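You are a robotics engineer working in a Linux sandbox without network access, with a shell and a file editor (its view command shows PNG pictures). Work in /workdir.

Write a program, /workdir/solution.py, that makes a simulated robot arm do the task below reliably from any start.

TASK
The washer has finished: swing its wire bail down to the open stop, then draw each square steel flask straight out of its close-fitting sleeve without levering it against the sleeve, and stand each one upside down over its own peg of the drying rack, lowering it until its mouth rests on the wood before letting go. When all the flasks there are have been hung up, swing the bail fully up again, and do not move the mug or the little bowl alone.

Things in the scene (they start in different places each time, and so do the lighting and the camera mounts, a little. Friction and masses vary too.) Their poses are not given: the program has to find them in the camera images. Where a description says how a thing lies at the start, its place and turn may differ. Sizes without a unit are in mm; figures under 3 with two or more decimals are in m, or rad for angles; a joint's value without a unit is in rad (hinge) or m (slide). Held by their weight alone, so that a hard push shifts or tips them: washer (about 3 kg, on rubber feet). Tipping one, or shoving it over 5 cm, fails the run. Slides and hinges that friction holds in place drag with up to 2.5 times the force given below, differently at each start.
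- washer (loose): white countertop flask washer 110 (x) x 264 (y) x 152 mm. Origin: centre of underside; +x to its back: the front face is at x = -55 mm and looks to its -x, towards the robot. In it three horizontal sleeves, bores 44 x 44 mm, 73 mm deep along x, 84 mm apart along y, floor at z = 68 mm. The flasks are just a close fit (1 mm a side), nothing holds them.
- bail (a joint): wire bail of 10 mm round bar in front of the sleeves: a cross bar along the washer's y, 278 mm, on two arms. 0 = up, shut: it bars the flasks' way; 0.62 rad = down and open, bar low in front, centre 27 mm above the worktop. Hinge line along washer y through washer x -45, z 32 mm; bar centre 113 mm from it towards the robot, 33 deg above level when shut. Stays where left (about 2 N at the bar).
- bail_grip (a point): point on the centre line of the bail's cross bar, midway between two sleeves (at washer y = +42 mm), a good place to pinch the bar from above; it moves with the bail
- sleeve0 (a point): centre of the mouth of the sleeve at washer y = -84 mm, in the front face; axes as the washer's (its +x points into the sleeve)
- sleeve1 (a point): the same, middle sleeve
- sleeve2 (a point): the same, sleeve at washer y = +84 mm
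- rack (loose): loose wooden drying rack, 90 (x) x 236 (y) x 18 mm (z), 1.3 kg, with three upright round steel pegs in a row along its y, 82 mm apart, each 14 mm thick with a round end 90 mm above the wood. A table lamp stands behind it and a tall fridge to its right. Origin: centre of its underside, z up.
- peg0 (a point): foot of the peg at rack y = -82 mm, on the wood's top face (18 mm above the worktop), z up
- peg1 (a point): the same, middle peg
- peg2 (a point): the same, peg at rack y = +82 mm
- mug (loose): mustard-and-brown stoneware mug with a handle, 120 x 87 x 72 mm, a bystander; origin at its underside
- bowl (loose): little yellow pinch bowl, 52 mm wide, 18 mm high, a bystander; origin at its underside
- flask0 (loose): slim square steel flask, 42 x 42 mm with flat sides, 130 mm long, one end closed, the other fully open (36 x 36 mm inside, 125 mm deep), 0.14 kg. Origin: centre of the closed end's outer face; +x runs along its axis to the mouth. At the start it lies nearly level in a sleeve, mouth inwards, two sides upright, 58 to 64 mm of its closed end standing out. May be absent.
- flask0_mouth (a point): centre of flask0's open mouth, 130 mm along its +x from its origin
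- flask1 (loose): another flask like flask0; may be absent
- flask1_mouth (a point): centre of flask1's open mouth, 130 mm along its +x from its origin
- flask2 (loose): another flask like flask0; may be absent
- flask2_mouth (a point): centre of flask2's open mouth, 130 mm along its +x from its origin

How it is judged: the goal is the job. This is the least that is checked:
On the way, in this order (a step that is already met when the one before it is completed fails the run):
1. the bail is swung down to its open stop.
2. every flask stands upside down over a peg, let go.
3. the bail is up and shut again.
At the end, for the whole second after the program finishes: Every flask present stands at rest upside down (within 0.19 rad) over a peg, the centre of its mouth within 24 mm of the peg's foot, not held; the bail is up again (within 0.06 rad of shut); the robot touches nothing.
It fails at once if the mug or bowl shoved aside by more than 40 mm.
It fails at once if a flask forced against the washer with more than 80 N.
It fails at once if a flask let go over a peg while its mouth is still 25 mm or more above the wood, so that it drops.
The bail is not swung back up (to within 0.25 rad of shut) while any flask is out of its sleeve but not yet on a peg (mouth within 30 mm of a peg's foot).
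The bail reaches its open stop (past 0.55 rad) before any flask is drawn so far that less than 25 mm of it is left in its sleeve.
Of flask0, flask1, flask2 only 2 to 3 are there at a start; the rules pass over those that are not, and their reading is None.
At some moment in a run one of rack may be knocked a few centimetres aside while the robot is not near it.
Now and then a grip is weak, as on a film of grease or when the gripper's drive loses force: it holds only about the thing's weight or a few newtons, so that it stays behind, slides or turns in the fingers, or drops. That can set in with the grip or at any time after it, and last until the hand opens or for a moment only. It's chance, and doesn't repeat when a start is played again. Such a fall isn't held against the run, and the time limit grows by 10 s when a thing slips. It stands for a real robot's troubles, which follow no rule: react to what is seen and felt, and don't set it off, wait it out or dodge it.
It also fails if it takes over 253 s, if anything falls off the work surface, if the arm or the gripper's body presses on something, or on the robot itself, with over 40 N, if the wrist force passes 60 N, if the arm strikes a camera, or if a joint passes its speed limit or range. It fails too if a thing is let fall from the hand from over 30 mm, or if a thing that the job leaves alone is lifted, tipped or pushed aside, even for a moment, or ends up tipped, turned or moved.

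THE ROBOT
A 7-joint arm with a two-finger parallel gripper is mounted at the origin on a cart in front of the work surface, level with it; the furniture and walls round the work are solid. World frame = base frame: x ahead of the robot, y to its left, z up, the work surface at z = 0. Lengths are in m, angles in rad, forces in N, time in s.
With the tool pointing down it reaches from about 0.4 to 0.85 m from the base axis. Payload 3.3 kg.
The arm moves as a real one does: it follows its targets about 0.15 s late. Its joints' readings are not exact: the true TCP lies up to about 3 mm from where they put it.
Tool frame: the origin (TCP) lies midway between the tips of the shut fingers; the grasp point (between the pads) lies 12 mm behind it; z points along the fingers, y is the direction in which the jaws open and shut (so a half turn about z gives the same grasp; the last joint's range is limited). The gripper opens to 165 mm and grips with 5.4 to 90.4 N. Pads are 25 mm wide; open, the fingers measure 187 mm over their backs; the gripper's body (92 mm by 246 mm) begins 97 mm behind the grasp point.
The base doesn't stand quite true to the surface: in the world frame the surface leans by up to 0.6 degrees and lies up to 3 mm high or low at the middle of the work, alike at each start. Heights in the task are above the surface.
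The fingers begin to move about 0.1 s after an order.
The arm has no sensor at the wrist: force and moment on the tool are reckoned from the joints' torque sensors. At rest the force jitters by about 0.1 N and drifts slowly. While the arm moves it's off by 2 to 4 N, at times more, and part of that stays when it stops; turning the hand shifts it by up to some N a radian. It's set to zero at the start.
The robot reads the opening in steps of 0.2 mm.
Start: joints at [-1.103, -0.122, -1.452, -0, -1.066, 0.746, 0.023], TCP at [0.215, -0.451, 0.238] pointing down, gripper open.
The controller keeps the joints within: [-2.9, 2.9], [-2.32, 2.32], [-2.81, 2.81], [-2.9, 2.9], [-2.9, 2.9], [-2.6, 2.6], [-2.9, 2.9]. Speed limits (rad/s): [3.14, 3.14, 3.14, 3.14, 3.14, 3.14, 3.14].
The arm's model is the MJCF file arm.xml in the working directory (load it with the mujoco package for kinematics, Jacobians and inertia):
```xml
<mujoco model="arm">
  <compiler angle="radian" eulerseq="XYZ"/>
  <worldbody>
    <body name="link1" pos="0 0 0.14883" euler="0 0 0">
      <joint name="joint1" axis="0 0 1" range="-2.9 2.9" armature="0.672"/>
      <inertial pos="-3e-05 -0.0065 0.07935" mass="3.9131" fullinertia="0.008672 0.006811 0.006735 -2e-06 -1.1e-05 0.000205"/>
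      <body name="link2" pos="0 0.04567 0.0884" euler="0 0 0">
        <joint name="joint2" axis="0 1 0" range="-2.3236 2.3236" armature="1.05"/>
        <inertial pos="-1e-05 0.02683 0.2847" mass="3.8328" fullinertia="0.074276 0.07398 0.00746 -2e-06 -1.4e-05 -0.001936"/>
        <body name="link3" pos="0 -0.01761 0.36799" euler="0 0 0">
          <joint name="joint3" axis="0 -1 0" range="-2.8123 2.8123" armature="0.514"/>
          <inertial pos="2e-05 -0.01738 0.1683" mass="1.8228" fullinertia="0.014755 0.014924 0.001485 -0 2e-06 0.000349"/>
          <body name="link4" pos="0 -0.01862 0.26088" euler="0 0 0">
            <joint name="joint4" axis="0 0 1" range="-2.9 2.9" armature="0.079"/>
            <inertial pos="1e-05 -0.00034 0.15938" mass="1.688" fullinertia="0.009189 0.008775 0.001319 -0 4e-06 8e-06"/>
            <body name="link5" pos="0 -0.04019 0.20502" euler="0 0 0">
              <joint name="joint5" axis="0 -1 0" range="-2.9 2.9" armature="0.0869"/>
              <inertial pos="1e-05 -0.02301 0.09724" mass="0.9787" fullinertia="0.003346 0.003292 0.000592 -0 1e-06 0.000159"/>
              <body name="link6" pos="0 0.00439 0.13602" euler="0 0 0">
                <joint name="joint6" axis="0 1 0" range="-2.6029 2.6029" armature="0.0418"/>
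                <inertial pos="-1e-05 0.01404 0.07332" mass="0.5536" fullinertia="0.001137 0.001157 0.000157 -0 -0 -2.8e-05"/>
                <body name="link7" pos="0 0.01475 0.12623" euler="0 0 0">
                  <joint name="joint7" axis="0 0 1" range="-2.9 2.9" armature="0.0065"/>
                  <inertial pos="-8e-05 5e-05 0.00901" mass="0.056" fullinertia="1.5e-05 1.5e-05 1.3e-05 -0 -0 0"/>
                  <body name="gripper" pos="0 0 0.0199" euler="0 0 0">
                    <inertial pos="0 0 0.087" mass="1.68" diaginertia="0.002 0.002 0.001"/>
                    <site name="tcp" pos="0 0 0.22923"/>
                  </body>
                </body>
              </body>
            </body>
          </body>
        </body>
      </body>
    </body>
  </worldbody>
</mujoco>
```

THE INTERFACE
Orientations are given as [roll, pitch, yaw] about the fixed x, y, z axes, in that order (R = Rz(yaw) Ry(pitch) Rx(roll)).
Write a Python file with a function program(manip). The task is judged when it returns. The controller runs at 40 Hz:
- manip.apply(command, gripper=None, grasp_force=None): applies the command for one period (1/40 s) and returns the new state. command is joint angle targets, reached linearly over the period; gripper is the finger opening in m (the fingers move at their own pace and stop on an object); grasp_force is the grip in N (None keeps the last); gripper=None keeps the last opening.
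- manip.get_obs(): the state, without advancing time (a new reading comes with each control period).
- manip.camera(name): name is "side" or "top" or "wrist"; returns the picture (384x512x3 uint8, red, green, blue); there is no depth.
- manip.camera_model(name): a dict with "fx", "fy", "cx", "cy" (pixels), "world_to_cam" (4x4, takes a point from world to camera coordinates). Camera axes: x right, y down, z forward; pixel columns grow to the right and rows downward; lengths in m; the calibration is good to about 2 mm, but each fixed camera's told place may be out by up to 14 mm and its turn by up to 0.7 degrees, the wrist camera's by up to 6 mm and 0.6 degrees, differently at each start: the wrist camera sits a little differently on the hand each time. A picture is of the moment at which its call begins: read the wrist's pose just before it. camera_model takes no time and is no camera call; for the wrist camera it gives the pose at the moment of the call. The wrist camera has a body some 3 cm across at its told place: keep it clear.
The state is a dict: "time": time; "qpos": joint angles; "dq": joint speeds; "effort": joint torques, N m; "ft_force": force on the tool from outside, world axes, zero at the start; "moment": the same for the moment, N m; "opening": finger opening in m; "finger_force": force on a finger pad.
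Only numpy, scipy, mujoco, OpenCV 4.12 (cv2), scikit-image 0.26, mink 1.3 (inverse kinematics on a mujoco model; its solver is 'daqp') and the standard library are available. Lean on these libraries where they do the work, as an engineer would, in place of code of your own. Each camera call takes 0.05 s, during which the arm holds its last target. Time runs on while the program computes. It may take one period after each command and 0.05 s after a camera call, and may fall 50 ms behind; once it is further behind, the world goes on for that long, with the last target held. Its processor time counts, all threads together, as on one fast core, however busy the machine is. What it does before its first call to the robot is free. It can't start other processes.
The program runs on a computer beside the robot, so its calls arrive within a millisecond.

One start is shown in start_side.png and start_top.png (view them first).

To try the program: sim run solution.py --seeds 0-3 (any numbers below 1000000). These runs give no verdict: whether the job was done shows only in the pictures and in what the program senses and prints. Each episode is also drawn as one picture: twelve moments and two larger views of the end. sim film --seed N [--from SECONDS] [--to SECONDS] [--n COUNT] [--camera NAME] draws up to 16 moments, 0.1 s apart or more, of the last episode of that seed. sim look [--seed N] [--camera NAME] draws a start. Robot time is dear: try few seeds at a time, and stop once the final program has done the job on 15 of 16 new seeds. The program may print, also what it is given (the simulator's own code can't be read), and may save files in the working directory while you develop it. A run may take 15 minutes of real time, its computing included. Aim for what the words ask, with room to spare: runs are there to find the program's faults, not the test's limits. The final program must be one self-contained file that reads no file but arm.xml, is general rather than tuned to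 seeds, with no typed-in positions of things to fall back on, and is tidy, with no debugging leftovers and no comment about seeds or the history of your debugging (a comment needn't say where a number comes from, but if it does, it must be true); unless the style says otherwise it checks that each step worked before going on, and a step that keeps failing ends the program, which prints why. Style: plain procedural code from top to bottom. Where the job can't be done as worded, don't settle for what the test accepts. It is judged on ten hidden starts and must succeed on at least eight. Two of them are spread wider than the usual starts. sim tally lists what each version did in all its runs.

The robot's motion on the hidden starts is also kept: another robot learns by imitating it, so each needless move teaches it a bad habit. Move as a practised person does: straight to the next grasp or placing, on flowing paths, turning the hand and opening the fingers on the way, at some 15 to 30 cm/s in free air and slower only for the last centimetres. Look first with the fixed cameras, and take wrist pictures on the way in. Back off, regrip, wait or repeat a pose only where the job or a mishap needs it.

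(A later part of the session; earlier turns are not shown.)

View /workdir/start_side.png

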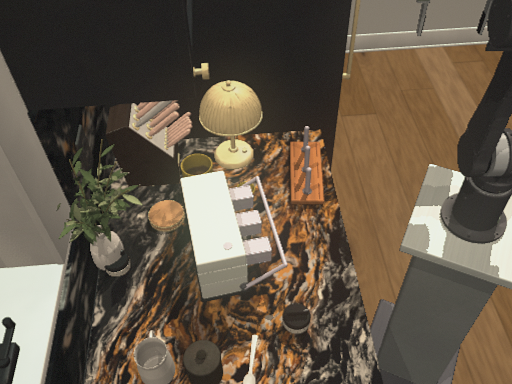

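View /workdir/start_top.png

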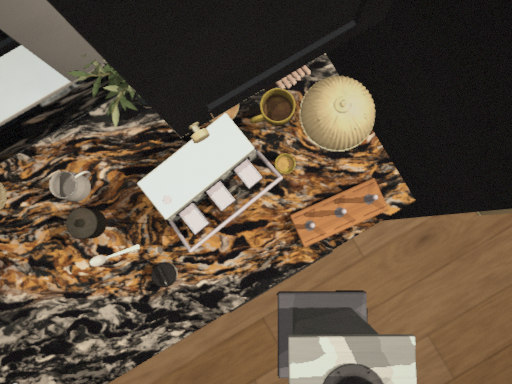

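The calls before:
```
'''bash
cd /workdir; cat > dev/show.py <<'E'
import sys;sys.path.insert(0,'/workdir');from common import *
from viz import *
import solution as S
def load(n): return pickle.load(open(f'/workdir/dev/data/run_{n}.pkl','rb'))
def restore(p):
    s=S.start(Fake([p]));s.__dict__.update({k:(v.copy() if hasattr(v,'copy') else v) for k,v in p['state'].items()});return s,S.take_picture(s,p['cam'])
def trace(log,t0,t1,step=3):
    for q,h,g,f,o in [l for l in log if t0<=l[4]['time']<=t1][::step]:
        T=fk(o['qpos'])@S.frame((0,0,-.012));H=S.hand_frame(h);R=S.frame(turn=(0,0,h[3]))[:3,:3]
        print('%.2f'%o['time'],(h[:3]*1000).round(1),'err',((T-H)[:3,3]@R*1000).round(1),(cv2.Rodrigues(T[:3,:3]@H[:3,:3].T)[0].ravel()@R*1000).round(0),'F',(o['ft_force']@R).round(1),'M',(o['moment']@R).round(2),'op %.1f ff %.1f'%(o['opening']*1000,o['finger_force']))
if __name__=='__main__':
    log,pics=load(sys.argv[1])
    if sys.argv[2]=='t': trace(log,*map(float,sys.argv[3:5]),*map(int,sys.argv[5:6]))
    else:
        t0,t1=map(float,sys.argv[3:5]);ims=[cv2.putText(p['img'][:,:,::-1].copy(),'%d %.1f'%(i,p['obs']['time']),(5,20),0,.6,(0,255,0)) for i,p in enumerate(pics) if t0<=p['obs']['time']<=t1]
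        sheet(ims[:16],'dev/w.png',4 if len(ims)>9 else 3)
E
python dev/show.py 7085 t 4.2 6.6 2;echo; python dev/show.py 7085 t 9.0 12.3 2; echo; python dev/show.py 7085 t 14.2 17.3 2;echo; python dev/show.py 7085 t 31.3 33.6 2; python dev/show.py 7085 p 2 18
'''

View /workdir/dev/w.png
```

```text
4.20 [330.5 295.7 150.9] err [-10.8 -12.3  10.6] [ 33.  -6. -94.] F [-2.1  9.5 -1. ] M [ 0.43  0.66 -0.37] op 28.0 ff 0.0
4.25 [332.5 300.7 143.8] err [-12.3 -11.7  13.3] [ 30.  -5. -90.] F [-3.3 10.3  1. ] M [ 0.33  0.76 -0.45] op 28.0 ff 0.0
4.30 [334.9 304.4 136.8] err [-13.2 -10.1  15.5] [ 25.  -4. -78.] F [-2.2 10.1  0.9] M [ 0.34  0.65 -0.35] op 28.0 ff 0.0
4.35 [337.8 306.7 129.8] err [-13.7  -7.5  17.3] [ 18.  -1. -60.] F [-3.9 12.1 -1.7] M [ 0.58  0.74 -0.45] op 28.0 ff 0.0
4.40 [340.9 308.1 122.6] err [-13.   -4.2  19.4] [ 11.  -0. -38.] F [-2.2  9.4  1. ] M [ 0.33  0.64 -0.28] op 28.0 ff 0.0
4.45 [343.7 309.  116.5] err [-11.8  -1.2  19.6] [  6.   0. -21.] F [-2.7  9.  -0. ] M [ 0.37  0.62 -0.33] op 28.0 ff 0.0
4.50 [346.  309.7 111.6] err [-10.7   0.3  18.1] [  3.   1. -10.] F [-1.6  8.5  0.8] M [ 0.24  0.65 -0.24] op 28.0 ff 0.0
4.55 [347.8 310.3 107.5] err [-9.3  1.  15.9] [ 1.  1. -4.] F [-0.6 12.1 -0.1] M [ 0.39  0.6  -0.22] op 28.0 ff 0.0
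4.60 [349.2 310.9 104.1] err [-7.8  1.1 13.7] [-0.  2. -1.] F [-3.3 10.2  1.3] M [ 0.18  0.73 -0.42] op 28.0 ff 0.0
4.65 [350.2 311.4 101.3] err [-6.4  0.7 11.5] [-1.  2.  0.] F [-2.9 10.  -0.1] M [ 0.28  0.7  -0.38] op 28.0 ff 0.0
4.70 [351.1 311.8  98.8] err [-5.1 -0.1  9.7] [-1.  1. -0.] F [-2.7 10.8 -0.9] M [ 0.38  0.66 -0.36] op 28.0 ff 0.0
4.75 [351.9 312.2  96.5] err [-4.  -1.2  8.4] [-1.  1. -2.] F [-0.7  9.5  1.1] M [ 0.11  0.59 -0.3 ] op 28.0 ff 0.0
4.80 [352.7 312.6  94.3] err [-3.6 -1.1  7.5] [-1.  1. -2.] F [-0.5 10.7  0.7] M [ 0.24  0.61 -0.17] op 28.0 ff 0.0
4.85 [353.1 312.8  93.2] err [-2.7 -1.   6. ] [-1.  1. -2.] F [-1.9  8.5  2.2] M [ 0.07  0.69 -0.29] op 28.0 ff 0.0
4.90 [353.3 312.9  92.6] err [-1.9 -1.   4.4] [-1.  1. -1.] F [-2.7 10.3  1.2] M [ 0.2   0.7  -0.34] op 28.0 ff 0.0
4.95 [353.3 312.9  92.6] err [-1.2 -0.8  2.6] [-1.  1. -1.] F [-2.6  8.5 -0.8] M [ 0.29  0.68 -0.32] op 28.0 ff 0.0
5.00 [353.3 312.9  92.6] err [-0.7 -0.7  1.5] [-1.  1. -1.] F [-3.7  8.7 -0.1] M [ 0.28  0.72 -0.41] op 28.0 ff 0.0
5.05 [353.3 312.9  92.6] err [-0.4 -0.6  0.8] [-0.  0. -1.] F [-2.4  9.8  0.8] M [ 0.21  0.69 -0.32] op 28.0 ff 0.0
5.10 [353.3 312.9  92.6] err [-0.2 -0.4  0.5] [-0.  0. -1.] F [-1.9 10.   0.8] M [ 0.21  0.65 -0.28] op 28.0 ff 0.0
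5.15 [353.3 312.9  92.6] err [-0.1 -0.3  0.4] [-0.  0. -1.] F [-1.7 10.2  1.8] M [ 0.18  0.66 -0.26] op 22.3 ff 0.0
5.20 [353.3 312.9  92.6] err [ 0.  -0.3  0.3] [-0. -0. -0.] F [-1.6 10.4  1.9] M [ 0.17  0.64 -0.27] op 11.6 ff 0.0
5.25 [353.3 312.9  92.6] err [ 0.4 -0.2  0.3] [ 0. -1. -0.] F [-0.3  9.6  1.8] M [-0.1   0.39 -0.35] op 9.4 ff 20.0
5.30 [353.  312.8  92. ] err [ 0.8 -0.2  0.9] [ 0. -1. -0.] F [-0.4  9.5  2.6] M [-0.11  0.38 -0.35] op 9.4 ff 20.0
5.35 [352.3 312.4  90.7] err [ 1.6 -0.2  2.2] [ 0. -1. -0.] F [-1.2  9.2  3.9] M [-0.14  0.46 -0.38] op 9.4 ff 20.0
5.40 [350.6 311.5  87.4] err [ 3.5 -0.2  5.2] [ 0. -1. -0.] F [-3.9  8.7 11.1] M [-0.24  0.58 -0.35] op 9.4 ff 20.0
5.45 [348.2 310.3  82.5] err [ 5.4 -0.2  8.9] [ 0. -1. -1.] F [-6.7  8.1 11.3] M [-0.2   0.69 -0.46] op 9.4 ff 20.0
5.50 [346.  309.2  77.2] err [ 6.6 -0.2 11.9] [ 1. -1. -1.] F [-5.8  8.5 10.6] M [-0.05  0.55 -0.38] op 9.4 ff 20.0
5.55 [344.  308.1  71.8] err [ 7.  -0.2 14. ] [ 1. -1. -1.] F [-3.3  8.9  9.2] M [ 0.06  0.34 -0.25] op 9.4 ff 20.0
5.60 [342.3 307.2  66.2] err [ 6.8 -0.2 15.2] [ 0. -1. -1.] F [-6.3 11.9  8.1] M [ 0.12  0.39 -0.56] op 9.4 ff 20.0
5.65 [340.8 306.5  60.6] err [ 6.4 -0.3 15.9] [ 0. -0. -1.] F [-4.2  9.6  6.1] M [ 0.14  0.31 -0.37] op 9.4 ff 20.0
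5.70 [339.6 305.8  54.9] err [ 5.8 -0.3 16.4] [ 0. -0. -1.] F [-4.5  8.1  7.9] M [-0.16  0.33 -0.42] op 9.4 ff 20.0
5.75 [338.7 305.4  49.3] err [ 5.1 -0.3 16.9] [ 0. -1. -1.] F [-2.8  7.4  8.6] M [-0.21  0.25 -0.32] op 9.4 ff 20.0
5.80 [338.1 305.   44.6] err [ 4.3 -0.4 16.4] [ 1. -1. -1.] F [-3.4  7.   6.5] M [-0.09  0.23 -0.36] op 9.4 ff 20.0
5.85 [337.8 304.9  40.7] err [ 3.5 -0.4 15.1] [ 1. -2. -1.] F [-4.4  7.6  6.2] M [-0.15  0.23 -0.48] op 9.4 ff 20.0
5.90 [337.6 304.8  37.5] err [ 2.8 -0.4 13.4] [ 1. -2. -1.] F [-3.3 10.5  6.5] M [-0.07  0.18 -0.46] op 9.4 ff 20.0
5.95 [337.5 304.7  34.8] err [ 2.3 -0.5 11.7] [ 1. -2. -1.] F [-3.5  9.8  6. ] M [-0.09  0.17 -0.48] op 9.4 ff 20.0
6.00 [337.4 304.7  32.6] err [ 1.9 -0.5 10.1] [ 1. -2. -1.] F [-5.   8.4  6.4] M [-0.18  0.17 -0.58] op 9.4 ff 20.0
6.05 [337.4 304.7  30.6] err [ 1.6 -0.5  8.9] [ 1. -2. -1.] F [-1.4  7.1  6.9] M [-0.26  0.09 -0.32] op 9.4 ff 20.0
6.10 [337.5 304.7  28.7] err [ 1.4 -0.5  8.1] [ 1. -2. -1.] F [-2.  9.  5.] M [-0.07  0.06 -0.37] op 9.4 ff 20.0
6.15 [337.5 304.7  26.7] err [ 1.3 -0.5  7.7] [ 1. -2. -1.] F [-3.5  9.3  6. ] M [-0.1   0.14 -0.49] op 9.4 ff 20.0
6.20 [337.6 304.7  25.6] err [ 1.2 -0.5  6.6] [ 1. -2. -1.] F [-4.3 10.3  6.1] M [-0.1   0.17 -0.57] op 9.4 ff 20.0
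6.25 [337.6 304.7  24.6] err [ 1.1 -0.6  5.6] [ 1. -2. -1.] F [-3.6  9.6  6.6] M [-0.18  0.2  -0.52] op 9.4 ff 20.0
6.30 [337.6 304.7  24.6] err [ 1.2 -0.6  3.9] [ 1. -2. -1.] F [-4.6 10.1  5.3] M [-0.11  0.28 -0.58] op 9.4 ff 20.0
6.35 [337.6 304.7  24.6] err [ 1.2 -0.6  2.7] [ 1. -2. -1.] F [-5.3  8.8  5.1] M [-0.17  0.34 -0.64] op 9.4 ff 20.0
6.40 [337.6 304.7  24.6] err [ 1.2 -0.6  2. ] [ 1. -2. -1.] F [-5.2  9.1  6.3] M [-0.25  0.37 -0.65] op 9.4 ff 20.0
6.45 [337.6 304.7  24.6] err [ 1.3 -0.6  1.6] [ 1. -2. -1.] F [-4.1  9.2  6.3] M [-0.22  0.3  -0.54] op 9.4 ff 20.0
6.60 [337.6 304.7  24.6] err [ 1.3 -0.6  0.8] [ 1. -3. -1.] F [-1.7  8.3  6. ] M [-0.22  0.09 -0.38] op 9.4 ff 20.0

9.00 [438.1 214.8 107.1] err [-15.7   1.8  19.4] [-5.  1.  7.] F [-0.4  6.2  3.2] M [ 0.56  1.2  -0.27] op 63.9 ff 0.0
9.05 [442.4 217.1 102.2] err [-14.9   1.4  19. ] [-2. -1.  4.] F [2.5 6.3 4.6] M [ 0.6   1.07 -0.31] op 63.9 ff 0.0
9.10 [445.9 218.9  98.1] err [-13.9   1.1  17. ] [-0. -0.  2.] F [-0.7  5.4  3.1] M [ 0.46  1.28 -0.22] op 63.9 ff 0.0
9.15 [448.8 220.5  94.8] err [-12.9   1.   14.1] [1. 1. 1.] F [1.3 4.3 4.2] M [ 0.44  1.23 -0.23] op 63.9 ff 0.0
9.20 [451.2 221.8  92.1] err [-11.8   1.2  11.3] [2. 3. 0.] F [1.4 6.6 3.6] M [ 0.59  1.22 -0.31] op 63.9 ff 0.0
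9.25 [453.1 222.7  89.9] err [-10.4   1.5   9.1] [ 3.  3. -0.] F [0.7 7.2 2.1] M [ 0.6   1.23 -0.26] op 63.9 ff 0.0
9.30 [454.8 223.6  88.1] err [-9.   1.6  7.4] [ 4.  3. -0.] F [1.5 8.4 2.2] M [ 0.68  1.12 -0.34] op 63.9 ff 0.0
9.35 [456.3 224.4  86.3] err [-8.   1.6  6.4] [ 4.  3. -0.] F [0.4 7.3 3.5] M [ 0.65  1.25 -0.31] op 63.9 ff 0.0
9.40 [457.8 225.1  84.6] err [-7.   1.5  5.9] [ 3.  2. -0.] F [-0.4  7.4  1.4] M [ 0.59  1.21 -0.29] op 63.9 ff 0.0
9.45 [458.6 225.5  83.7] err [-5.5  1.3  4.8] [2. 2. 0.] F [0.9 4.9 2.9] M [ 0.44  1.19 -0.21] op 63.9 ff 0.0
9.50 [459.  225.7  83.3] err [-4.   1.1  3.6] [2. 1. 0.] F [1.1 5.1 3.5] M [ 0.46  1.19 -0.19] op 63.9 ff 0.0
9.55 [459.  225.7  83.3] err [-2.5  0.9  2.2] [2. 1. 0.] F [1.5 7.5 3.3] M [ 0.65  1.19 -0.31] op 63.9 ff 0.0
9.65 [459.1 225.8  83.3] err [-1.   0.5  0.7] [1. 0. 0.] F [1.  6.8 4.4] M [ 0.62  1.22 -0.3 ] op 63.9 ff 0.0
9.70 [459.1 225.9  83.3] err [-0.4  0.3  0.6] [ 1. -0. -0.] F [1.5 7.4 4.2] M [ 0.63  1.18 -0.3 ] op 63.9 ff 0.0
9.75 [459.1 225.9  83.3] err [0.2 0.1 0.6] [ 1. -1. -0.] F [0.5 7.9 4.9] M [ 0.7   1.29 -0.32] op 63.9 ff 0.0
9.80 [459.1 225.9  83.3] err [ 0.5 -0.1  0.7] [ 1. -2. -1.] F [-1.4  7.7  4.3] M [ 0.68  1.38 -0.27] op 62.2 ff 0.0
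9.85 [459.1 225.9  83.3] err [ 0.5 -0.3  0.6] [ 0. -2. -1.] F [-1.4  7.6  3.9] M [ 0.66  1.36 -0.26] op 53.2 ff 0.0
9.90 [459.1 225.9  83.3] err [ 0.4 -0.4  0.4] [ 0. -1. -1.] F [-1.9  8.   2.7] M [ 0.81  1.32 -0.17] op 41.8 ff 23.2
9.95 [459.1 225.9  83.3] err [ 0.4 -0.4  0.4] [-0. -1. -0.] F [-2.1  8.2  3.6] M [ 0.69  1.32 -0.22] op 41.8 ff 44.9
10.05 [458.2 225.5  83.3] err [ 1.4 -0.4  0.4] [-0. -1. -0.] F [-1.3  8.2  3.5] M [ 0.7   1.27 -0.21] op 41.8 ff 44.9
10.10 [457.3 225.   83.3] err [ 2.3 -0.4  0.5] [-1. -1.  0.] F [-0.8  7.6  2.6] M [ 0.65  1.31 -0.25] op 41.8 ff 44.9
10.15 [455.2 224.   83.3] err [ 4.2 -0.5  0.5] [-1. -1.  0.] F [0.8 7.2 2.9] M [ 0.63  1.29 -0.26] op 41.8 ff 44.9
10.20 [452.7 222.7  83.3] err [ 6.1 -0.6  0.7] [-1.  0. -0.] F [2.4 6.2 1.1] M [ 0.53  1.28 -0.33] op 41.8 ff 44.9
10.25 [449.5 221.   83.2] err [ 8.1 -0.5  0.7] [-1.  0. -0.] F [ 1.6  6.5 -0.2] M [ 0.52  1.33 -0.28] op 41.8 ff 44.9
10.30 [445.9 219.2  83.2] err [ 9.7 -0.4  0.6] [-0.  0. -0.] F [ 3.2  6.3 -0.4] M [ 0.52  1.16 -0.3 ] op 41.8 ff 44.9
10.35 [442.4 217.5  83.2] err [10.6 -0.3  0.5] [-0.  0. -0.] F [2.  5.4 1.6] M [ 0.47  1.33 -0.26] op 41.8 ff 44.9
10.40 [438.9 215.7  83.2] err [11.  -0.2  0.4] [-0.  1. -0.] F [2.4 5.6 1.1] M [ 0.46  1.29 -0.27] op 41.8 ff 44.9
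10.45 [435.4 213.9  83.1] err [11.1 -0.2  0.2] [ 0.  1. -0.] F [3.8 6.9 2.6] M [ 0.61  1.23 -0.34] op 41.8 ff 44.9
10.50 [431.9 212.1  83.1] err [11.2 -0.1  0.2] [ 0.  1. -0.] F [4.8 7.6 1.5] M [ 0.64  1.11 -0.4 ] op 41.8 ff 44.9
10.55 [428.4 210.3  83.1] err [11.2 -0.   0.2] [ 0.  1. -0.] F [ 1.9  6.9 -0.5] M [ 0.56  1.26 -0.31] op 41.8 ff 44.9
10.60 [424.9 208.5  83. ] err [11.2  0.   0.2] [ 0.  0. -0.] F [ 4.5  6.3 -1.2] M [ 0.5   1.05 -0.37] op 41.8 ff 44.9
10.65 [421.4 206.7  83. ] err [11.3  0.   0.2] [ 1.  0. -0.] F [2.4 6.7 0.6] M [ 0.54  1.25 -0.34] op 41.8 ff 44.9
10.70 [417.8 205.   83. ] err [11.3  0.1  0.2] [ 1.  0. -0.] F [ 2.4  6.7 -0.3] M [ 0.52  1.21 -0.34] op 41.8 ff 44.9
10.75 [414.3 203.2  83. ] err [11.3  0.1  0.3] [ 1.  0. -0.] F [2.1 5.3 0.5] M [ 0.42  1.3  -0.24] op 41.8 ff 44.9
10.80 [410.8 201.4  82.9] err [11.3  0.1  0.3] [ 1.  0. -1.] F [3.2 5.3 1.4] M [ 0.46  1.23 -0.29] op 41.8 ff 44.9
10.85 [407.3 199.6  82.9] err [11.3  0.1  0.3] [ 1. -0. -1.] F [3.6 7.4 0.8] M [ 0.6   1.17 -0.38] op 41.8 ff 44.9
10.90 [403.8 197.8  82.9] err [11.3  0.1  0.3] [ 1. -0. -1.] F [3.  5.9 0.6] M [ 0.5   1.22 -0.28] op 41.8 ff 44.9
10.95 [400.3 196.   82.8] err [11.3  0.1  0.3] [ 1. -0. -1.] F [1.7 7.  0. ] M [ 0.56  1.31 -0.3 ] op 41.8 ff 44.9
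11.00 [397.  194.4  82.8] err [11.   0.1  0.2] [ 1. -0. -0.] F [3.2 6.  0. ] M [ 0.5   1.16 -0.33] op 41.8 ff 44.9
11.05 [394.3 193.   82.8] err [10.1  0.1  0.2] [ 1.  0. -0.] F [3.3 6.7 0.7] M [ 0.54  1.2  -0.34] op 41.8 ff 44.9
11.10 [392.  191.9  82.8] err [9.  0.1 0.2] [ 1.  0. -0.] F [ 1.7  7.3 -1.1] M [ 0.54  1.25 -0.34] op 41.8 ff 44.9
11.15 [389.8 190.7  82.7] err [8.2 0.1 0.2] [ 1.  0. -0.] F [2.  4.5 0. ] M [ 0.37  1.29 -0.24] op 41.8 ff 44.9
11.20 [387.6 189.6  82.7] err [7.8 0.1 0.3] [ 1. -0.  0.] F [0.7 5.6 1.4] M [ 0.49  1.43 -0.24] op 41.8 ff 44.9
11.25 [386.5 189.1  82.7] err [6.5 0.2 0.5] [ 1. -1.  0.] F [ 0.8  5.5 -0.6] M [ 0.41  1.33 -0.24] op 41.8 ff 44.9
11.30 [386.  188.8  82.7] err [5.1 0.3 0.7] [ 1. -2.  1.] F [ 1.7  4.6 -0.5] M [ 0.34  1.27 -0.24] op 41.8 ff 44.9
11.35 [386.  188.8  82.7] err [3.4 0.6 0.8] [ 1. -3.  1.] F [2.9 5.7 0. ] M [ 0.45  1.2  -0.31] op 41.8 ff 44.9
11.55 [385.8 188.7  84. ] err [ 0.9  1.3 -0.9] [-1. -3.  5.] F [3.2 5.2 1.1] M [ 0.43  1.25 -0.3 ] op 41.8 ff 44.9
11.60 [385.4 188.5  86.5] err [ 0.8  0.9 -3.6] [-2. -5.  4.] F [3.4 6.4 0.7] M [ 0.52  1.15 -0.3 ] op 41.8 ff 44.9
11.65 [384.6 188.1  91.2] err [-0.   0.4 -9. ] [-3. -7.  4.] F [ 1.9  4.9 -0.7] M [ 0.39  1.39 -0.26] op 41.8 ff 44.9
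11.70 [383.6 187.6  97.7] err [ -0.4   0.1 -14.7] [ -3. -10.   3.] F [ 0.6  6.4 -2.3] M [ 0.5   1.47 -0.29] op 41.8 ff 44.9
11.75 [382.2 187.  106.2] err [  0.1  -0.  -20. ] [ -3. -16.   3.] F [ 2.3  7.9 -3.5] M [ 0.58  1.3  -0.39] op 41.8 ff 44.9
11.80 [380.6 186.2 116.1] err [  1.4  -0.1 -24.5] [ -3. -25.   2.] F [-0.3  6.3 -2.6] M [ 0.48  1.48 -0.26] op 41.8 ff 44.9
11.85 [379.5 185.2 124.6] err [  2.2   0.1 -25.9] [ -3. -31.  -2.] F [ 0.9  5.3 -0. ] M [ 0.44  1.38 -0.25] op 41.8 ff 44.9
11.90 [379.1 183.4 132.6] err [  2.4   1.4 -25.9] [ -2. -38. -12.] F [ 1.5  6.4 -0.5] M [ 0.48  1.24 -0.25] op 41.8 ff 44.9
11.95 [379.4 181.3 139. ] err [  1.9   3.  -24.2] [ -3. -42. -23.] F [ 2.3  6.9 -0.4] M [ 0.56  1.12 -0.27] op 41.8 ff 44.9
12.00 [380.1 179.  144.6] err [  1.1   4.3 -22.4] [ -4. -45. -35.] F [ 2.   6.  -0.7] M [ 0.52  1.11 -0.27] op 41.8 ff 44.9
12.05 [381.3 176.1 150.2] err [  0.2   5.7 -21.3] [ -5. -48. -48.] F [1.6 6.6 1.3] M [ 0.61  1.2  -0.28] op 41.8 ff 44.9
12.10 [382.9 172.6 155.8] err [ -0.6   7.5 -20.8] [ -6. -53. -61.] F [ 2.2  6.7 -1.5] M [ 0.55  1.09 -0.32] op 41.8 ff 44.9
12.15 [385.2 168.2 161.8] err [ -0.9  10.  -21. ] [ -7. -61. -78.] F [ 2.8  6.4 -0.7] M [ 0.58  1.03 -0.29] op 41.8 ff 44.9
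12.20 [388.2 163.  167.8] err [ -0.8  13.  -21.2] [ -9. -71. -97.] F [ 2.5  8.4 -0.3] M [ 0.73  1.05 -0.36] op 41.8 ff 44.9
12.25 [391.5 157.6 173.1] err [ -0.5  14.8 -20.5] [ -12.  -78. -111.] F [ 2.9  7.  -0.1] M [ 0.67  0.97 -0.2 ] op 41.8 ff 44.9
12.30 [395.  152.1 177.9] err [ -0.1  15.1 -19.2] [ -15.  -82. -122.] F [4.4 7.  1.9] M [ 0.73  0.92 -0.32] op 41.8 ff 44.9

14.20 [526.2 -50.1 247.9] err [ 8.5 -1.7  5.6] [ -3. -47. -59.] F [11.6 -2.9 -4.8] M [-0.03 -1.07 -0.13] op 41.8 ff 44.9
14.25 [526.3 -50.3 243.2] err [ 5.7 -1.   8.3] [ -2. -31. -38.] F [11.1  0.3 -3.4] M [-0.05 -1.01 -0.31] op 41.8 ff 44.9
14.30 [526.3 -50.3 238. ] err [ 3.6 -0.6 10.8] [ -0. -20. -22.] F [11.6  0.6 -6.1] M [-0.11 -1.18 -0.35] op 41.8 ff 44.9
14.35 [526.3 -50.3 233.9] err [ 2.2 -0.4 11.3] [ -0. -12. -13.] F [10.9 -0.7 -4. ] M [-0.02 -1.07 -0.2 ] op 41.8 ff 44.9
14.40 [526.3 -50.3 232.1] err [ 1.5 -0.2  9.3] [-1. -8. -7.] F [12.2 -0.1 -4.7] M [-0.07 -1.09 -0.29] op 41.8 ff 44.9
14.45 [526.3 -50.3 231.3] err [0.9 0.1 6.7] [-1. -6. -4.] F [12.4 -1.1 -6.7] M [-0.07 -1.26 -0.2 ] op 41.8 ff 44.9
14.50 [526.3 -50.3 231.3] err [0.5 0.4 4. ] [-1. -5. -3.] F [12.2 -1.3 -6.3] M [-0.05 -1.23 -0.19] op 41.8 ff 44.9
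14.70 [526.3 -50.3 230.6] err [-0.3  1.1  0.6] [-0. -2. -2.] F [11.2 -2.6 -4.7] M [ 0.01 -1.13 -0.09] op 41.8 ff 44.9
14.75 [526.3 -50.4 229. ] err [-0.2  0.9  1.9] [-0. -1. -2.] F [10.7 -2.3 -4.3] M [ 0.01 -1.11 -0.1 ] op 41.8 ff 44.9
14.80 [526.3 -50.6 225.1] err [-0.   0.6  5.1] [-0. -1. -1.] F [11.  -1.8 -4.2] M [ 0.01 -1.12 -0.13] op 41.8 ff 44.9
14.85 [526.4 -50.8 219.3] err [ 0.   0.1 10. ] [-1. -0. -1.] F [12.3 -2.4 -3.8] M [ 0.04 -1.09 -0.12] op 41.8 ff 44.9
14.90 [526.4 -50.9 212. ] err [-0.2 -0.7 15.3] [-3.  1. -1.] F [12.9 -2.  -3.4] M [-0.04 -0.98 -0.16] op 41.8 ff 44.9
14.95 [526.4 -51.  204.6] err [-0.3 -1.  18.6] [-4.  1. -1.] F [10.7 -1.1 -3.3] M [-0.06 -1.04 -0.17] op 41.8 ff 44.9
15.00 [526.4 -51.1 197.2] err [-0.2 -1.  20.2] [-4.  1. -2.] F [ 8.7 -0.2 -4.4] M [-0.07 -1.21 -0.2 ] op 41.8 ff 44.9
15.05 [526.4 -51.1 189.7] err [-0.  -0.8 20.8] [-3.  0. -1.] F [12.9 -0.9 -4.6] M [-0.06 -1.11 -0.24] op 41.8 ff 44.9
15.10 [526.4 -51.1 182.3] err [ 0.1 -0.7 20.9] [-2. -0. -1.] F [10.1  2.4 -2. ] M [-0.09 -1.   -0.41] op 41.8 ff 44.9
15.15 [526.4 -51.1 174.9] err [ 0.1 -0.7 21. ] [-2. -0. -1.] F [11.3  0.7 -5. ] M [-0.07 -1.14 -0.33] op 41.8 ff 44.9
15.20 [526.4 -51.1 167.5] err [ 0.  -1.4 21. ] [-2. -0.  1.] F [10.4 -1.3 -6.4] M [ 0.01 -1.28 -0.17] op 41.8 ff 44.9
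15.25 [526.4 -51.2 160.1] err [ 0.  -2.3 21. ] [-4. -0.  3.] F [10.3 -2.1 -6.4] M [-0.08 -1.31 -0.1 ] op 41.8 ff 44.9
15.30 [526.4 -51.2 152.8] err [ 0.  -2.5 20.8] [-4. -0.  3.] F [11.  -0.9 -5.1] M [-0.04 -1.17 -0.19] op 41.8 ff 44.9
15.35 [526.4 -51.2 146.7] err [ 0.  -2.4 19.6] [-4. -0.  3.] F [ 9.2 -1.7 -3.9] M [-0.03 -1.14 -0.08] op 41.8 ff 44.9
15.40 [526.4 -51.2 141.7] err [ 0.1 -2.  17.4] [-3. -0.  3.] F [11.9 -1.9 -5.6] M [-0.02 -1.18 -0.16] op 41.8 ff 44.9
15.45 [526.4 -51.2 137.6] err [ 0.1 -1.4 15. ] [-2. -0.  2.] F [ 9.6 -0.7 -5.2] M [-0.04 -1.24 -0.17] op 41.8 ff 44.9
15.50 [526.4 -51.2 134.2] err [ 0.2 -1.  12.7] [-1. -1.  2.] F [ 8.8 -1.6 -6.4] M [-0.03 -1.36 -0.11] op 41.8 ff 44.9
15.55 [526.4 -51.2 131.5] err [ 0.1 -0.8 10.6] [-1. -0.  1.] F [12.2 -1.1 -6.3] M [-0.06 -1.24 -0.21] op 41.8 ff 44.9
15.60 [526.4 -51.2 129.2] err [ 0.1 -0.6  8.8] [-1. -0.  1.] F [10.6  0.4 -5.7] M [-0.09 -1.23 -0.29] op 41.8 ff 44.9
15.65 [526.4 -51.2 127.4] err [ 0.1 -0.5  7.4] [-1. -0.  1.] F [10.9 -0.7 -6.2] M [-0.07 -1.25 -0.22] op 41.8 ff 44.9
15.70 [526.4 -51.2 125.8] err [ 0.  -0.5  6.2] [-1. -0.  1.] F [11.7  0.1 -4.8] M [-0.08 -1.1  -0.27] op 41.8 ff 44.9
15.75 [526.4 -51.2 124.5] err [-0.  -0.4  5.3] [-1. -0.  1.] F [13.1 -1.3 -4.8] M [-0.02 -1.05 -0.21] op 41.8 ff 44.9
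15.80 [526.4 -51.2 123.2] err [-0.  -0.4  4.6] [-1.  0.  1.] F [11.7 -0.9 -5.7] M [-0.06 -1.18 -0.23] op 41.8 ff 44.9
15.85 [526.4 -51.2 122. ] err [-0.1 -0.4  4.2] [-1.  0.  0.] F [12.4 -0.4 -5.5] M [-0.09 -1.18 -0.27] op 41.8 ff 44.9
15.90 [526.4 -51.2 120.7] err [-0.1 -0.3  4. ] [-1.  0.  0.] F [12.8 -0.3 -6.9] M [-0.11 -1.24 -0.29] op 41.8 ff 44.9
15.95 [526.4 -51.2 119.5] err [-0.1 -0.3  3.9] [-1.  0.  0.] F [11.7 -0.  -5. ] M [-0.08 -1.14 -0.29] op 41.8 ff 44.9
16.00 [526.4 -51.2 118.6] err [-0.1 -0.3  3.5] [-1.  0.  0.] F [11.3  0.8 -4.2] M [-0.09 -1.11 -0.34] op 41.8 ff 44.9
16.05 [526.4 -51.2 118. ] err [-0.1 -0.3  2.9] [-1.  0.  0.] F [12.1  0.4 -3.7] M [-0.07 -1.02 -0.34] op 41.8 ff 44.9
16.10 [526.4 -51.2 117.4] err [-0.  -0.2  2.4] [-0.  0.  0.] F [10.2  0.7 -3.3] M [-0.09 -1.06 -0.32] op 41.8 ff 44.9
16.15 [526.4 -51.2 117.1] err [-0.  -0.2  1.9] [-0.  0.  0.] F [ 9.8  0.4 -5. ] M [-0.1  -1.21 -0.28] op 41.8 ff 44.9
16.20 [526.4 -51.2 117.1] err [-0.  -0.1  1.1] [-0. -0.  0.] F [11.1  0.4 -4. ] M [-0.06 -1.1  -0.29] op 41.8 ff 44.9
16.25 [526.4 -51.2 117.1] err [ 0.  -0.1  0.6] [-0. -0.  0.] F [11.4 -0.  -3.9] M [-0.07 -1.06 -0.26] op 41.8 ff 44.9
16.30 [526.4 -51.2 117.1] err [-0.  -0.1  0.4] [-0.  0.  0.] F [11.8 -0.8 -4.1] M [-0.04 -1.08 -0.22] op 41.8 ff 44.9
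16.35 [526.4 -51.2 117.1] err [-0.1 -0.1  0.3] [0. 0. 0.] F [10.9 -0.4 -2.8] M [-0.07 -0.88 -0.24] op 43.8 ff 0.0
16.40 [526.4 -51.2 117.1] err [-0.2  0.2  0.2] [1. 1. 0.] F [10.8  0.3 -3.1] M [-0.08 -0.88 -0.28] op 52.6 ff 0.0
16.50 [526.2 -51.  117.7] err [-0.5  0.6 -0.8] [1. 1. 0.] F [11.1 -0.4 -3.2] M [-0.05 -0.93 -0.26] op 62.6 ff 0.0
16.55 [525.6 -50.4 119. ] err [-1.2  0.7 -2.2] [2. 1. 0.] F [11.4 -0.7 -3. ] M [-0.04 -0.89 -0.21] op 63.5 ff 0.0
16.60 [524.1 -49.1 122.4] err [-3.   1.1 -5.4] [ 3.  1. -0.] F [11.5 -1.  -3.1] M [-0.03 -0.89 -0.2 ] op 63.7 ff 0.0
16.65 [521.9 -47.  127.6] err [-5.5  1.4 -9.6] [4. 1. 0.] F [11.3 -1.  -4.5] M [-0.01 -0.91 -0.24] op 63.9 ff 0.0
16.70 [519.  -44.3 134.4] err [ -8.1   1.1 -14.1] [5. 1. 1.] F [10.1  0.5 -5.3] M [-0.13 -1.03 -0.27] op 63.9 ff 0.0
16.75 [515.3 -40.8 143. ] err [-10.7   0.8 -18.8] [4. 1. 2.] F [10.2 -1.2 -6.7] M [-0.11 -1.14 -0.16] op 63.9 ff 0.0
16.80 [510.9 -36.7 153.2] err [-13.5   0.8 -23.4] [4. 1. 1.] F [10.4  0.2 -5.2] M [-0.11 -1.01 -0.29] op 63.9 ff 0.0
16.85 [506.3 -32.4 164. ] err [-15.6   0.6 -26.8] [4. 1. 1.] F [10.4 -3.7 -6.6] M [ 0.03 -1.08  0.01] op 63.9 ff 0.0
16.90 [502.2 -28.4 173.2] err [-16.5   0.4 -27. ] [3. 3. 2.] F [10.  -1.5 -6.7] M [-0.09 -1.18 -0.15] op 63.9 ff 0.0
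16.95 [498.1 -23.9 181.2] err [-17.2   0.3 -25.4] [2. 8. 8.] F [11.4  0.1 -5.7] M [-0.13 -1.09 -0.26] op 63.9 ff 0.0
17.00 [494.  -18.9 188.2] err [-18.1   0.6 -23.2] [ 1. 16. 18.] F [10.9 -1.  -6. ] M [-0.08 -1.15 -0.18] op 63.9 ff 0.0
17.05 [489.8 -13.2 194.2] err [-19.2   1.2 -20.7] [ 2. 26. 30.] F [10.2 -1.6 -4.2] M [ 0.01 -1.02 -0.11] op 63.9 ff 0.0
17.10 [485.7  -7.2 199. ] err [-19.9   1.6 -17.7] [ 2. 36. 43.] F [11.7 -0.6 -5.4] M [-0.01 -1.03 -0.21] op 63.9 ff 0.0
17.15 [481.6  -0.6 202.7] err [-20.8   1.8 -14.4] [-0. 47. 57.] F [10.9 -1.  -3.8] M [ 0.08 -0.93 -0.14] op 63.9 ff 0.0
17.20 [477.3   6.7 205.3] err [-21.6   1.7 -10.9] [-2. 58. 73.] F [11.   0.5 -5.2] M [ 0.01 -1.02 -0.24] op 63.9 ff 0.0
17.25 [473.3  14.2 206.7] err [-22.4   1.5  -7.6] [-4. 69. 87.] F [ 9.1  1.  -3.8] M [ 0.01 -0.99 -0.24] op 63.9 ff 0.0
17.30 [469.2  22.2 207. ] err [-23.4   1.7  -4.3] [ -6.  79. 100.] F [ 8.3  1.3 -4.9] M [ 0.05 -1.12 -0.24] op 63.9 ff 0.0

31.30 [337.1 304.   29.8] err [-5.2  1.6 10.7] [-2.  4.  6.] F [-3.1  8.1 -0.1] M [ 0.24  0.66 -0.35] op 28.0 ff 0.0
31.35 [337.9 304.4  27.6] err [-5.4  1.4  9.3] [-2.  5.  6.] F [-2.2  9.5 -0.3] M [ 0.29  0.66 -0.3 ] op 28.0 ff 0.0
31.40 [338.3 304.6  26.5] err [-4.9  1.1  7.2] [-2.  5.  5.] F [-2.   9.5  0.4] M [ 0.24  0.67 -0.27] op 28.0 ff 0.0
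31.45 [338.5 304.7  25.9] err [-4.1  0.7  5. ] [-2.  4.  4.] F [-3.   9.8 -0.3] M [ 0.29  0.69 -0.36] op 28.0 ff 0.0
31.50 [338.5 304.7  25.9] err [-3.2  0.2  2.9] [-2.  4.  2.] F [-3.7  8.8 -0.6] M [ 0.28  0.7  -0.4 ] op 28.0 ff 0.0
31.55 [338.5 304.7  25.9] err [-2.4 -0.4  1.5] [-2.  4.  1.] F [-3.9  9.8 -0.1] M [ 0.24  0.72 -0.45] op 28.0 ff 0.0
31.60 [338.5 304.7  25.9] err [-1.8 -0.3  0.8] [-2.  3.  1.] F [-4.2 11.5  0.6] M [ 0.3   0.72 -0.5 ] op 28.0 ff 0.0
31.65 [338.5 304.7  25.9] err [-1.2 -0.3  0.4] [-1.  2.  1.] F [-3.6 11.8  0.6] M [ 0.31  0.7  -0.44] op 28.0 ff 0.0
31.70 [338.5 304.7  25.9] err [-0.9 -0.2  0.3] [-1.  2.  1.] F [-3.5 11.8 -0.3] M [ 0.4   0.69 -0.42] op 28.0 ff 0.0
31.75 [338.5 304.7  25.9] err [-0.6 -0.2  0.2] [-1.  1.  0.] F [-3.9 11.5 -0.7] M [ 0.4   0.71 -0.46] op 22.3 ff 0.0
31.80 [338.5 304.7  25.9] err [-0.4 -0.2  0.1] [-1.  1.  0.] F [-4.1 12.  -0.9] M [ 0.44  0.71 -0.5 ] op 11.6 ff 0.0
31.85 [338.5 304.7  25.9] err [ 0.2 -0.2  0.4] [-0. -0.  0.] F [-3.8 11.1  1.4] M [ 0.24  0.6  -0.49] op 9.4 ff 20.0
31.90 [338.5 304.7  26.6] err [ 0.2 -0.2 -0.3] [-0. -0.  0.] F [-4.2 11.   1.5] M [ 0.25  0.6  -0.5 ] op 9.4 ff 20.0
31.95 [338.4 304.7  28.1] err [ 0.3 -0.2 -1.8] [-0. -0.  0.] F [-2.8 11.3 -0.4] M [ 0.23  0.53 -0.48] op 9.4 ff 20.0
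32.00 [338.3 304.7  31.9] err [ 0.3 -0.2 -5.5] [-0. -0.  0.] F [-0.7 10.9 -5.7] M [ 0.19  0.62 -0.46] op 9.4 ff 20.0
32.05 [338.5 304.8  37.5] err [  0.2  -0.2 -10.2] [-0. -0.  0.] F [-0.4 12.  -6.9] M [ 0.45  0.79 -0.3 ] op 9.4 ff 20.0
32.10 [338.8 305.   43.3] err [ -0.3  -0.3 -13.9] [-1.  1.  0.] F [  1.2  11.3 -11.2] M [ 0.73  0.63 -0.25] op 9.4 ff 20.0
32.15 [339.5 305.3  49.2] err [ -1.1  -0.2 -16.2] [-1.  1.  1.] F [-0.1 11.2 -9.4] M [ 0.58  0.83 -0.26] op 9.4 ff 20.0
32.20 [340.4 305.8  55. ] err [ -2.   -0.2 -17.3] [-1.  2.  1.] F [ -1.7  10.6 -11. ] M [ 0.77  0.88 -0.35] op 9.4 ff 20.0
32.25 [341.6 306.5  60.7] err [ -3.   -0.2 -17.7] [-1.  2.  1.] F [ 1.8  9.8 -9.6] M [ 0.64  0.77 -0.05] op 9.4 ff 20.0
32.30 [343.1 307.2  66.3] err [ -4.   -0.2 -17.6] [-1.  2.  1.] F [ 0.3 11.3 -8.8] M [ 0.57  0.81 -0.24] op 9.4 ff 20.0
32.35 [344.8 308.1  71.7] err [ -5.   -0.1 -17.1] [-2.  2.  1.] F [-0.8 13.  -8.9] M [ 0.66  0.84 -0.34] op 9.4 ff 20.0
32.40 [346.3 308.9  76.1] err [ -5.5  -0.1 -15.8] [-2.  3.  1.] F [ 0.3 11.1 -9.1] M [ 0.59  0.94 -0.18] op 9.4 ff 20.0
32.45 [347.7 309.7  79.7] err [ -5.7  -0.1 -14. ] [-2.  3.  1.] F [-1.  10.2 -8.4] M [ 0.47  1.1  -0.26] op 9.4 ff 20.0
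32.50 [349.  310.3  82.6] err [ -5.6  -0.  -12.1] [-1.  3.  1.] F [-2.7 12.5 -9.5] M [ 0.67  1.21 -0.38] op 9.4 ff 20.0
32.55 [350.1 310.9  84.9] err [ -5.3   0.  -10.2] [-1.  3.  1.] F [ -2.6   9.6 -10.2] M [ 0.64  1.27 -0.31] op 9.4 ff 20.0
32.60 [351.  311.3  86.9] err [-4.9  0.  -8.6] [-1.  3.  1.] F [-3.5  9.7 -8.6] M [ 0.52  1.4  -0.36] op 9.4 ff 20.0
32.65 [351.9 311.8  88.6] err [-4.7  0.1 -7.3] [-1.  3.  1.] F [ -1.3   9.8 -10.8] M [ 0.64  1.3  -0.21] op 9.4 ff 20.0
32.70 [352.8 312.3  90.3] err [-4.5  0.1 -6.3] [-1.  2.  1.] F [-2.3 10.7 -8.8] M [ 0.49  1.27 -0.35] op 9.4 ff 20.0
32.75 [353.7 312.7  91.9] err [-4.4  0.1 -5.7] [-1.  2.  1.] F [-2.4 10.1 -9. ] M [ 0.47  1.29 -0.33] op 9.4 ff 20.0
32.80 [354.2 313.   92.9] err [-3.9  0.1 -4.6] [-1.  2.  1.] F [ -1.2  11.6 -11.4] M [ 0.73  1.3  -0.23] op 9.4 ff 20.0
32.85 [354.7 313.2  93.7] err [-3.5  0.1 -3.7] [-1.  2.  1.] F [-2.  10.6 -9.9] M [ 0.63  1.42 -0.23] op 9.4 ff 20.0
32.90 [354.7 313.2  93.7] err [-2.8  0.1 -2.4] [-1.  2.  1.] F [-2.9 10.3 -8.5] M [ 0.58  1.58 -0.21] op 9.4 ff 20.0
32.95 [354.7 313.2  93.7] err [-2.3  0.1 -1.5] [-0.  3.  0.] F [-3.8 11.2 -8. ] M [ 0.64  1.7  -0.22] op 9.4 ff 20.0
33.00 [354.7 313.2  93.7] err [-2.1  0.1 -1.2] [-1.  3.  0.] F [-5.  11.3 -7.9] M [ 0.73  1.86 -0.21] op 9.4 ff 20.0
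33.05 [354.7 313.2  93.7] err [-2.   0.1 -1.2] [-1.  4.  0.] F [-6.1 11.6 -6.5] M [ 0.73  1.99 -0.21] op 9.4 ff 20.0
33.10 [354.7 313.2  93.7] err [-2.   0.1 -1.2] [-1.  4.  0.] F [-7.  12.1 -7.2] M [ 0.83  2.1  -0.21] op 9.4 ff 20.0
33.15 [354.7 313.2  93.7] err [-1.9  0.1 -1.1] [-1.  5.  0.] F [-7.6 12.  -7.1] M [ 0.84  2.26 -0.21] op 9.4 ff 20.0
33.20 [354.7 313.2  93.7] err [-1.8  0.1 -0.8] [-1.  4. -0.] F [-8.5 12.1 -5.2] M [ 0.76  2.34 -0.23] op 9.4 ff 20.0
33.35 [354.7 313.2  93.7] err [-1.4  0.1 -0.2] [-0.  4. -0.] F [-8.4 11.8 -6. ] M [ 0.74  2.4  -0.22] op 9.4 ff 20.0
33.40 [354.7 313.2  93.7] err [-1.4  0.1 -0.1] [-0.  4. -0.] F [-8.4 10.9 -6.2] M [ 0.71  2.39 -0.22] op 9.4 ff 20.0
33.45 [354.7 313.2  93.7] err [0.6 0.4 0.9] [ 1. -1. -0.] F [-3.5 11.1 -1.1] M [ 0.49  0.66 -0.48] op 15.1 ff 0.0
33.50 [354.7 313.2  93.7] err [2.8 0.5 2.1] [ 2. -6. -1.] F [-3.1 12.2 -0.7] M [ 0.52  0.61 -0.45] op 23.2 ff 0.0
33.55 [354.2 313.   94.9] err [3.8 0.  1.2] [ 3. -7. -2.] F [-3.7 11.3 -1. ] M [ 0.44  0.72 -0.46] op 26.3 ff 0.0
33.60 [353.4 312.6  97.3] err [ 4.8 -0.7 -0.8] [ 3. -7. -3.] F [-3.5 10.1 -1.9] M [ 0.37  0.65 -0.56] op 27.4 ff 0.0
```

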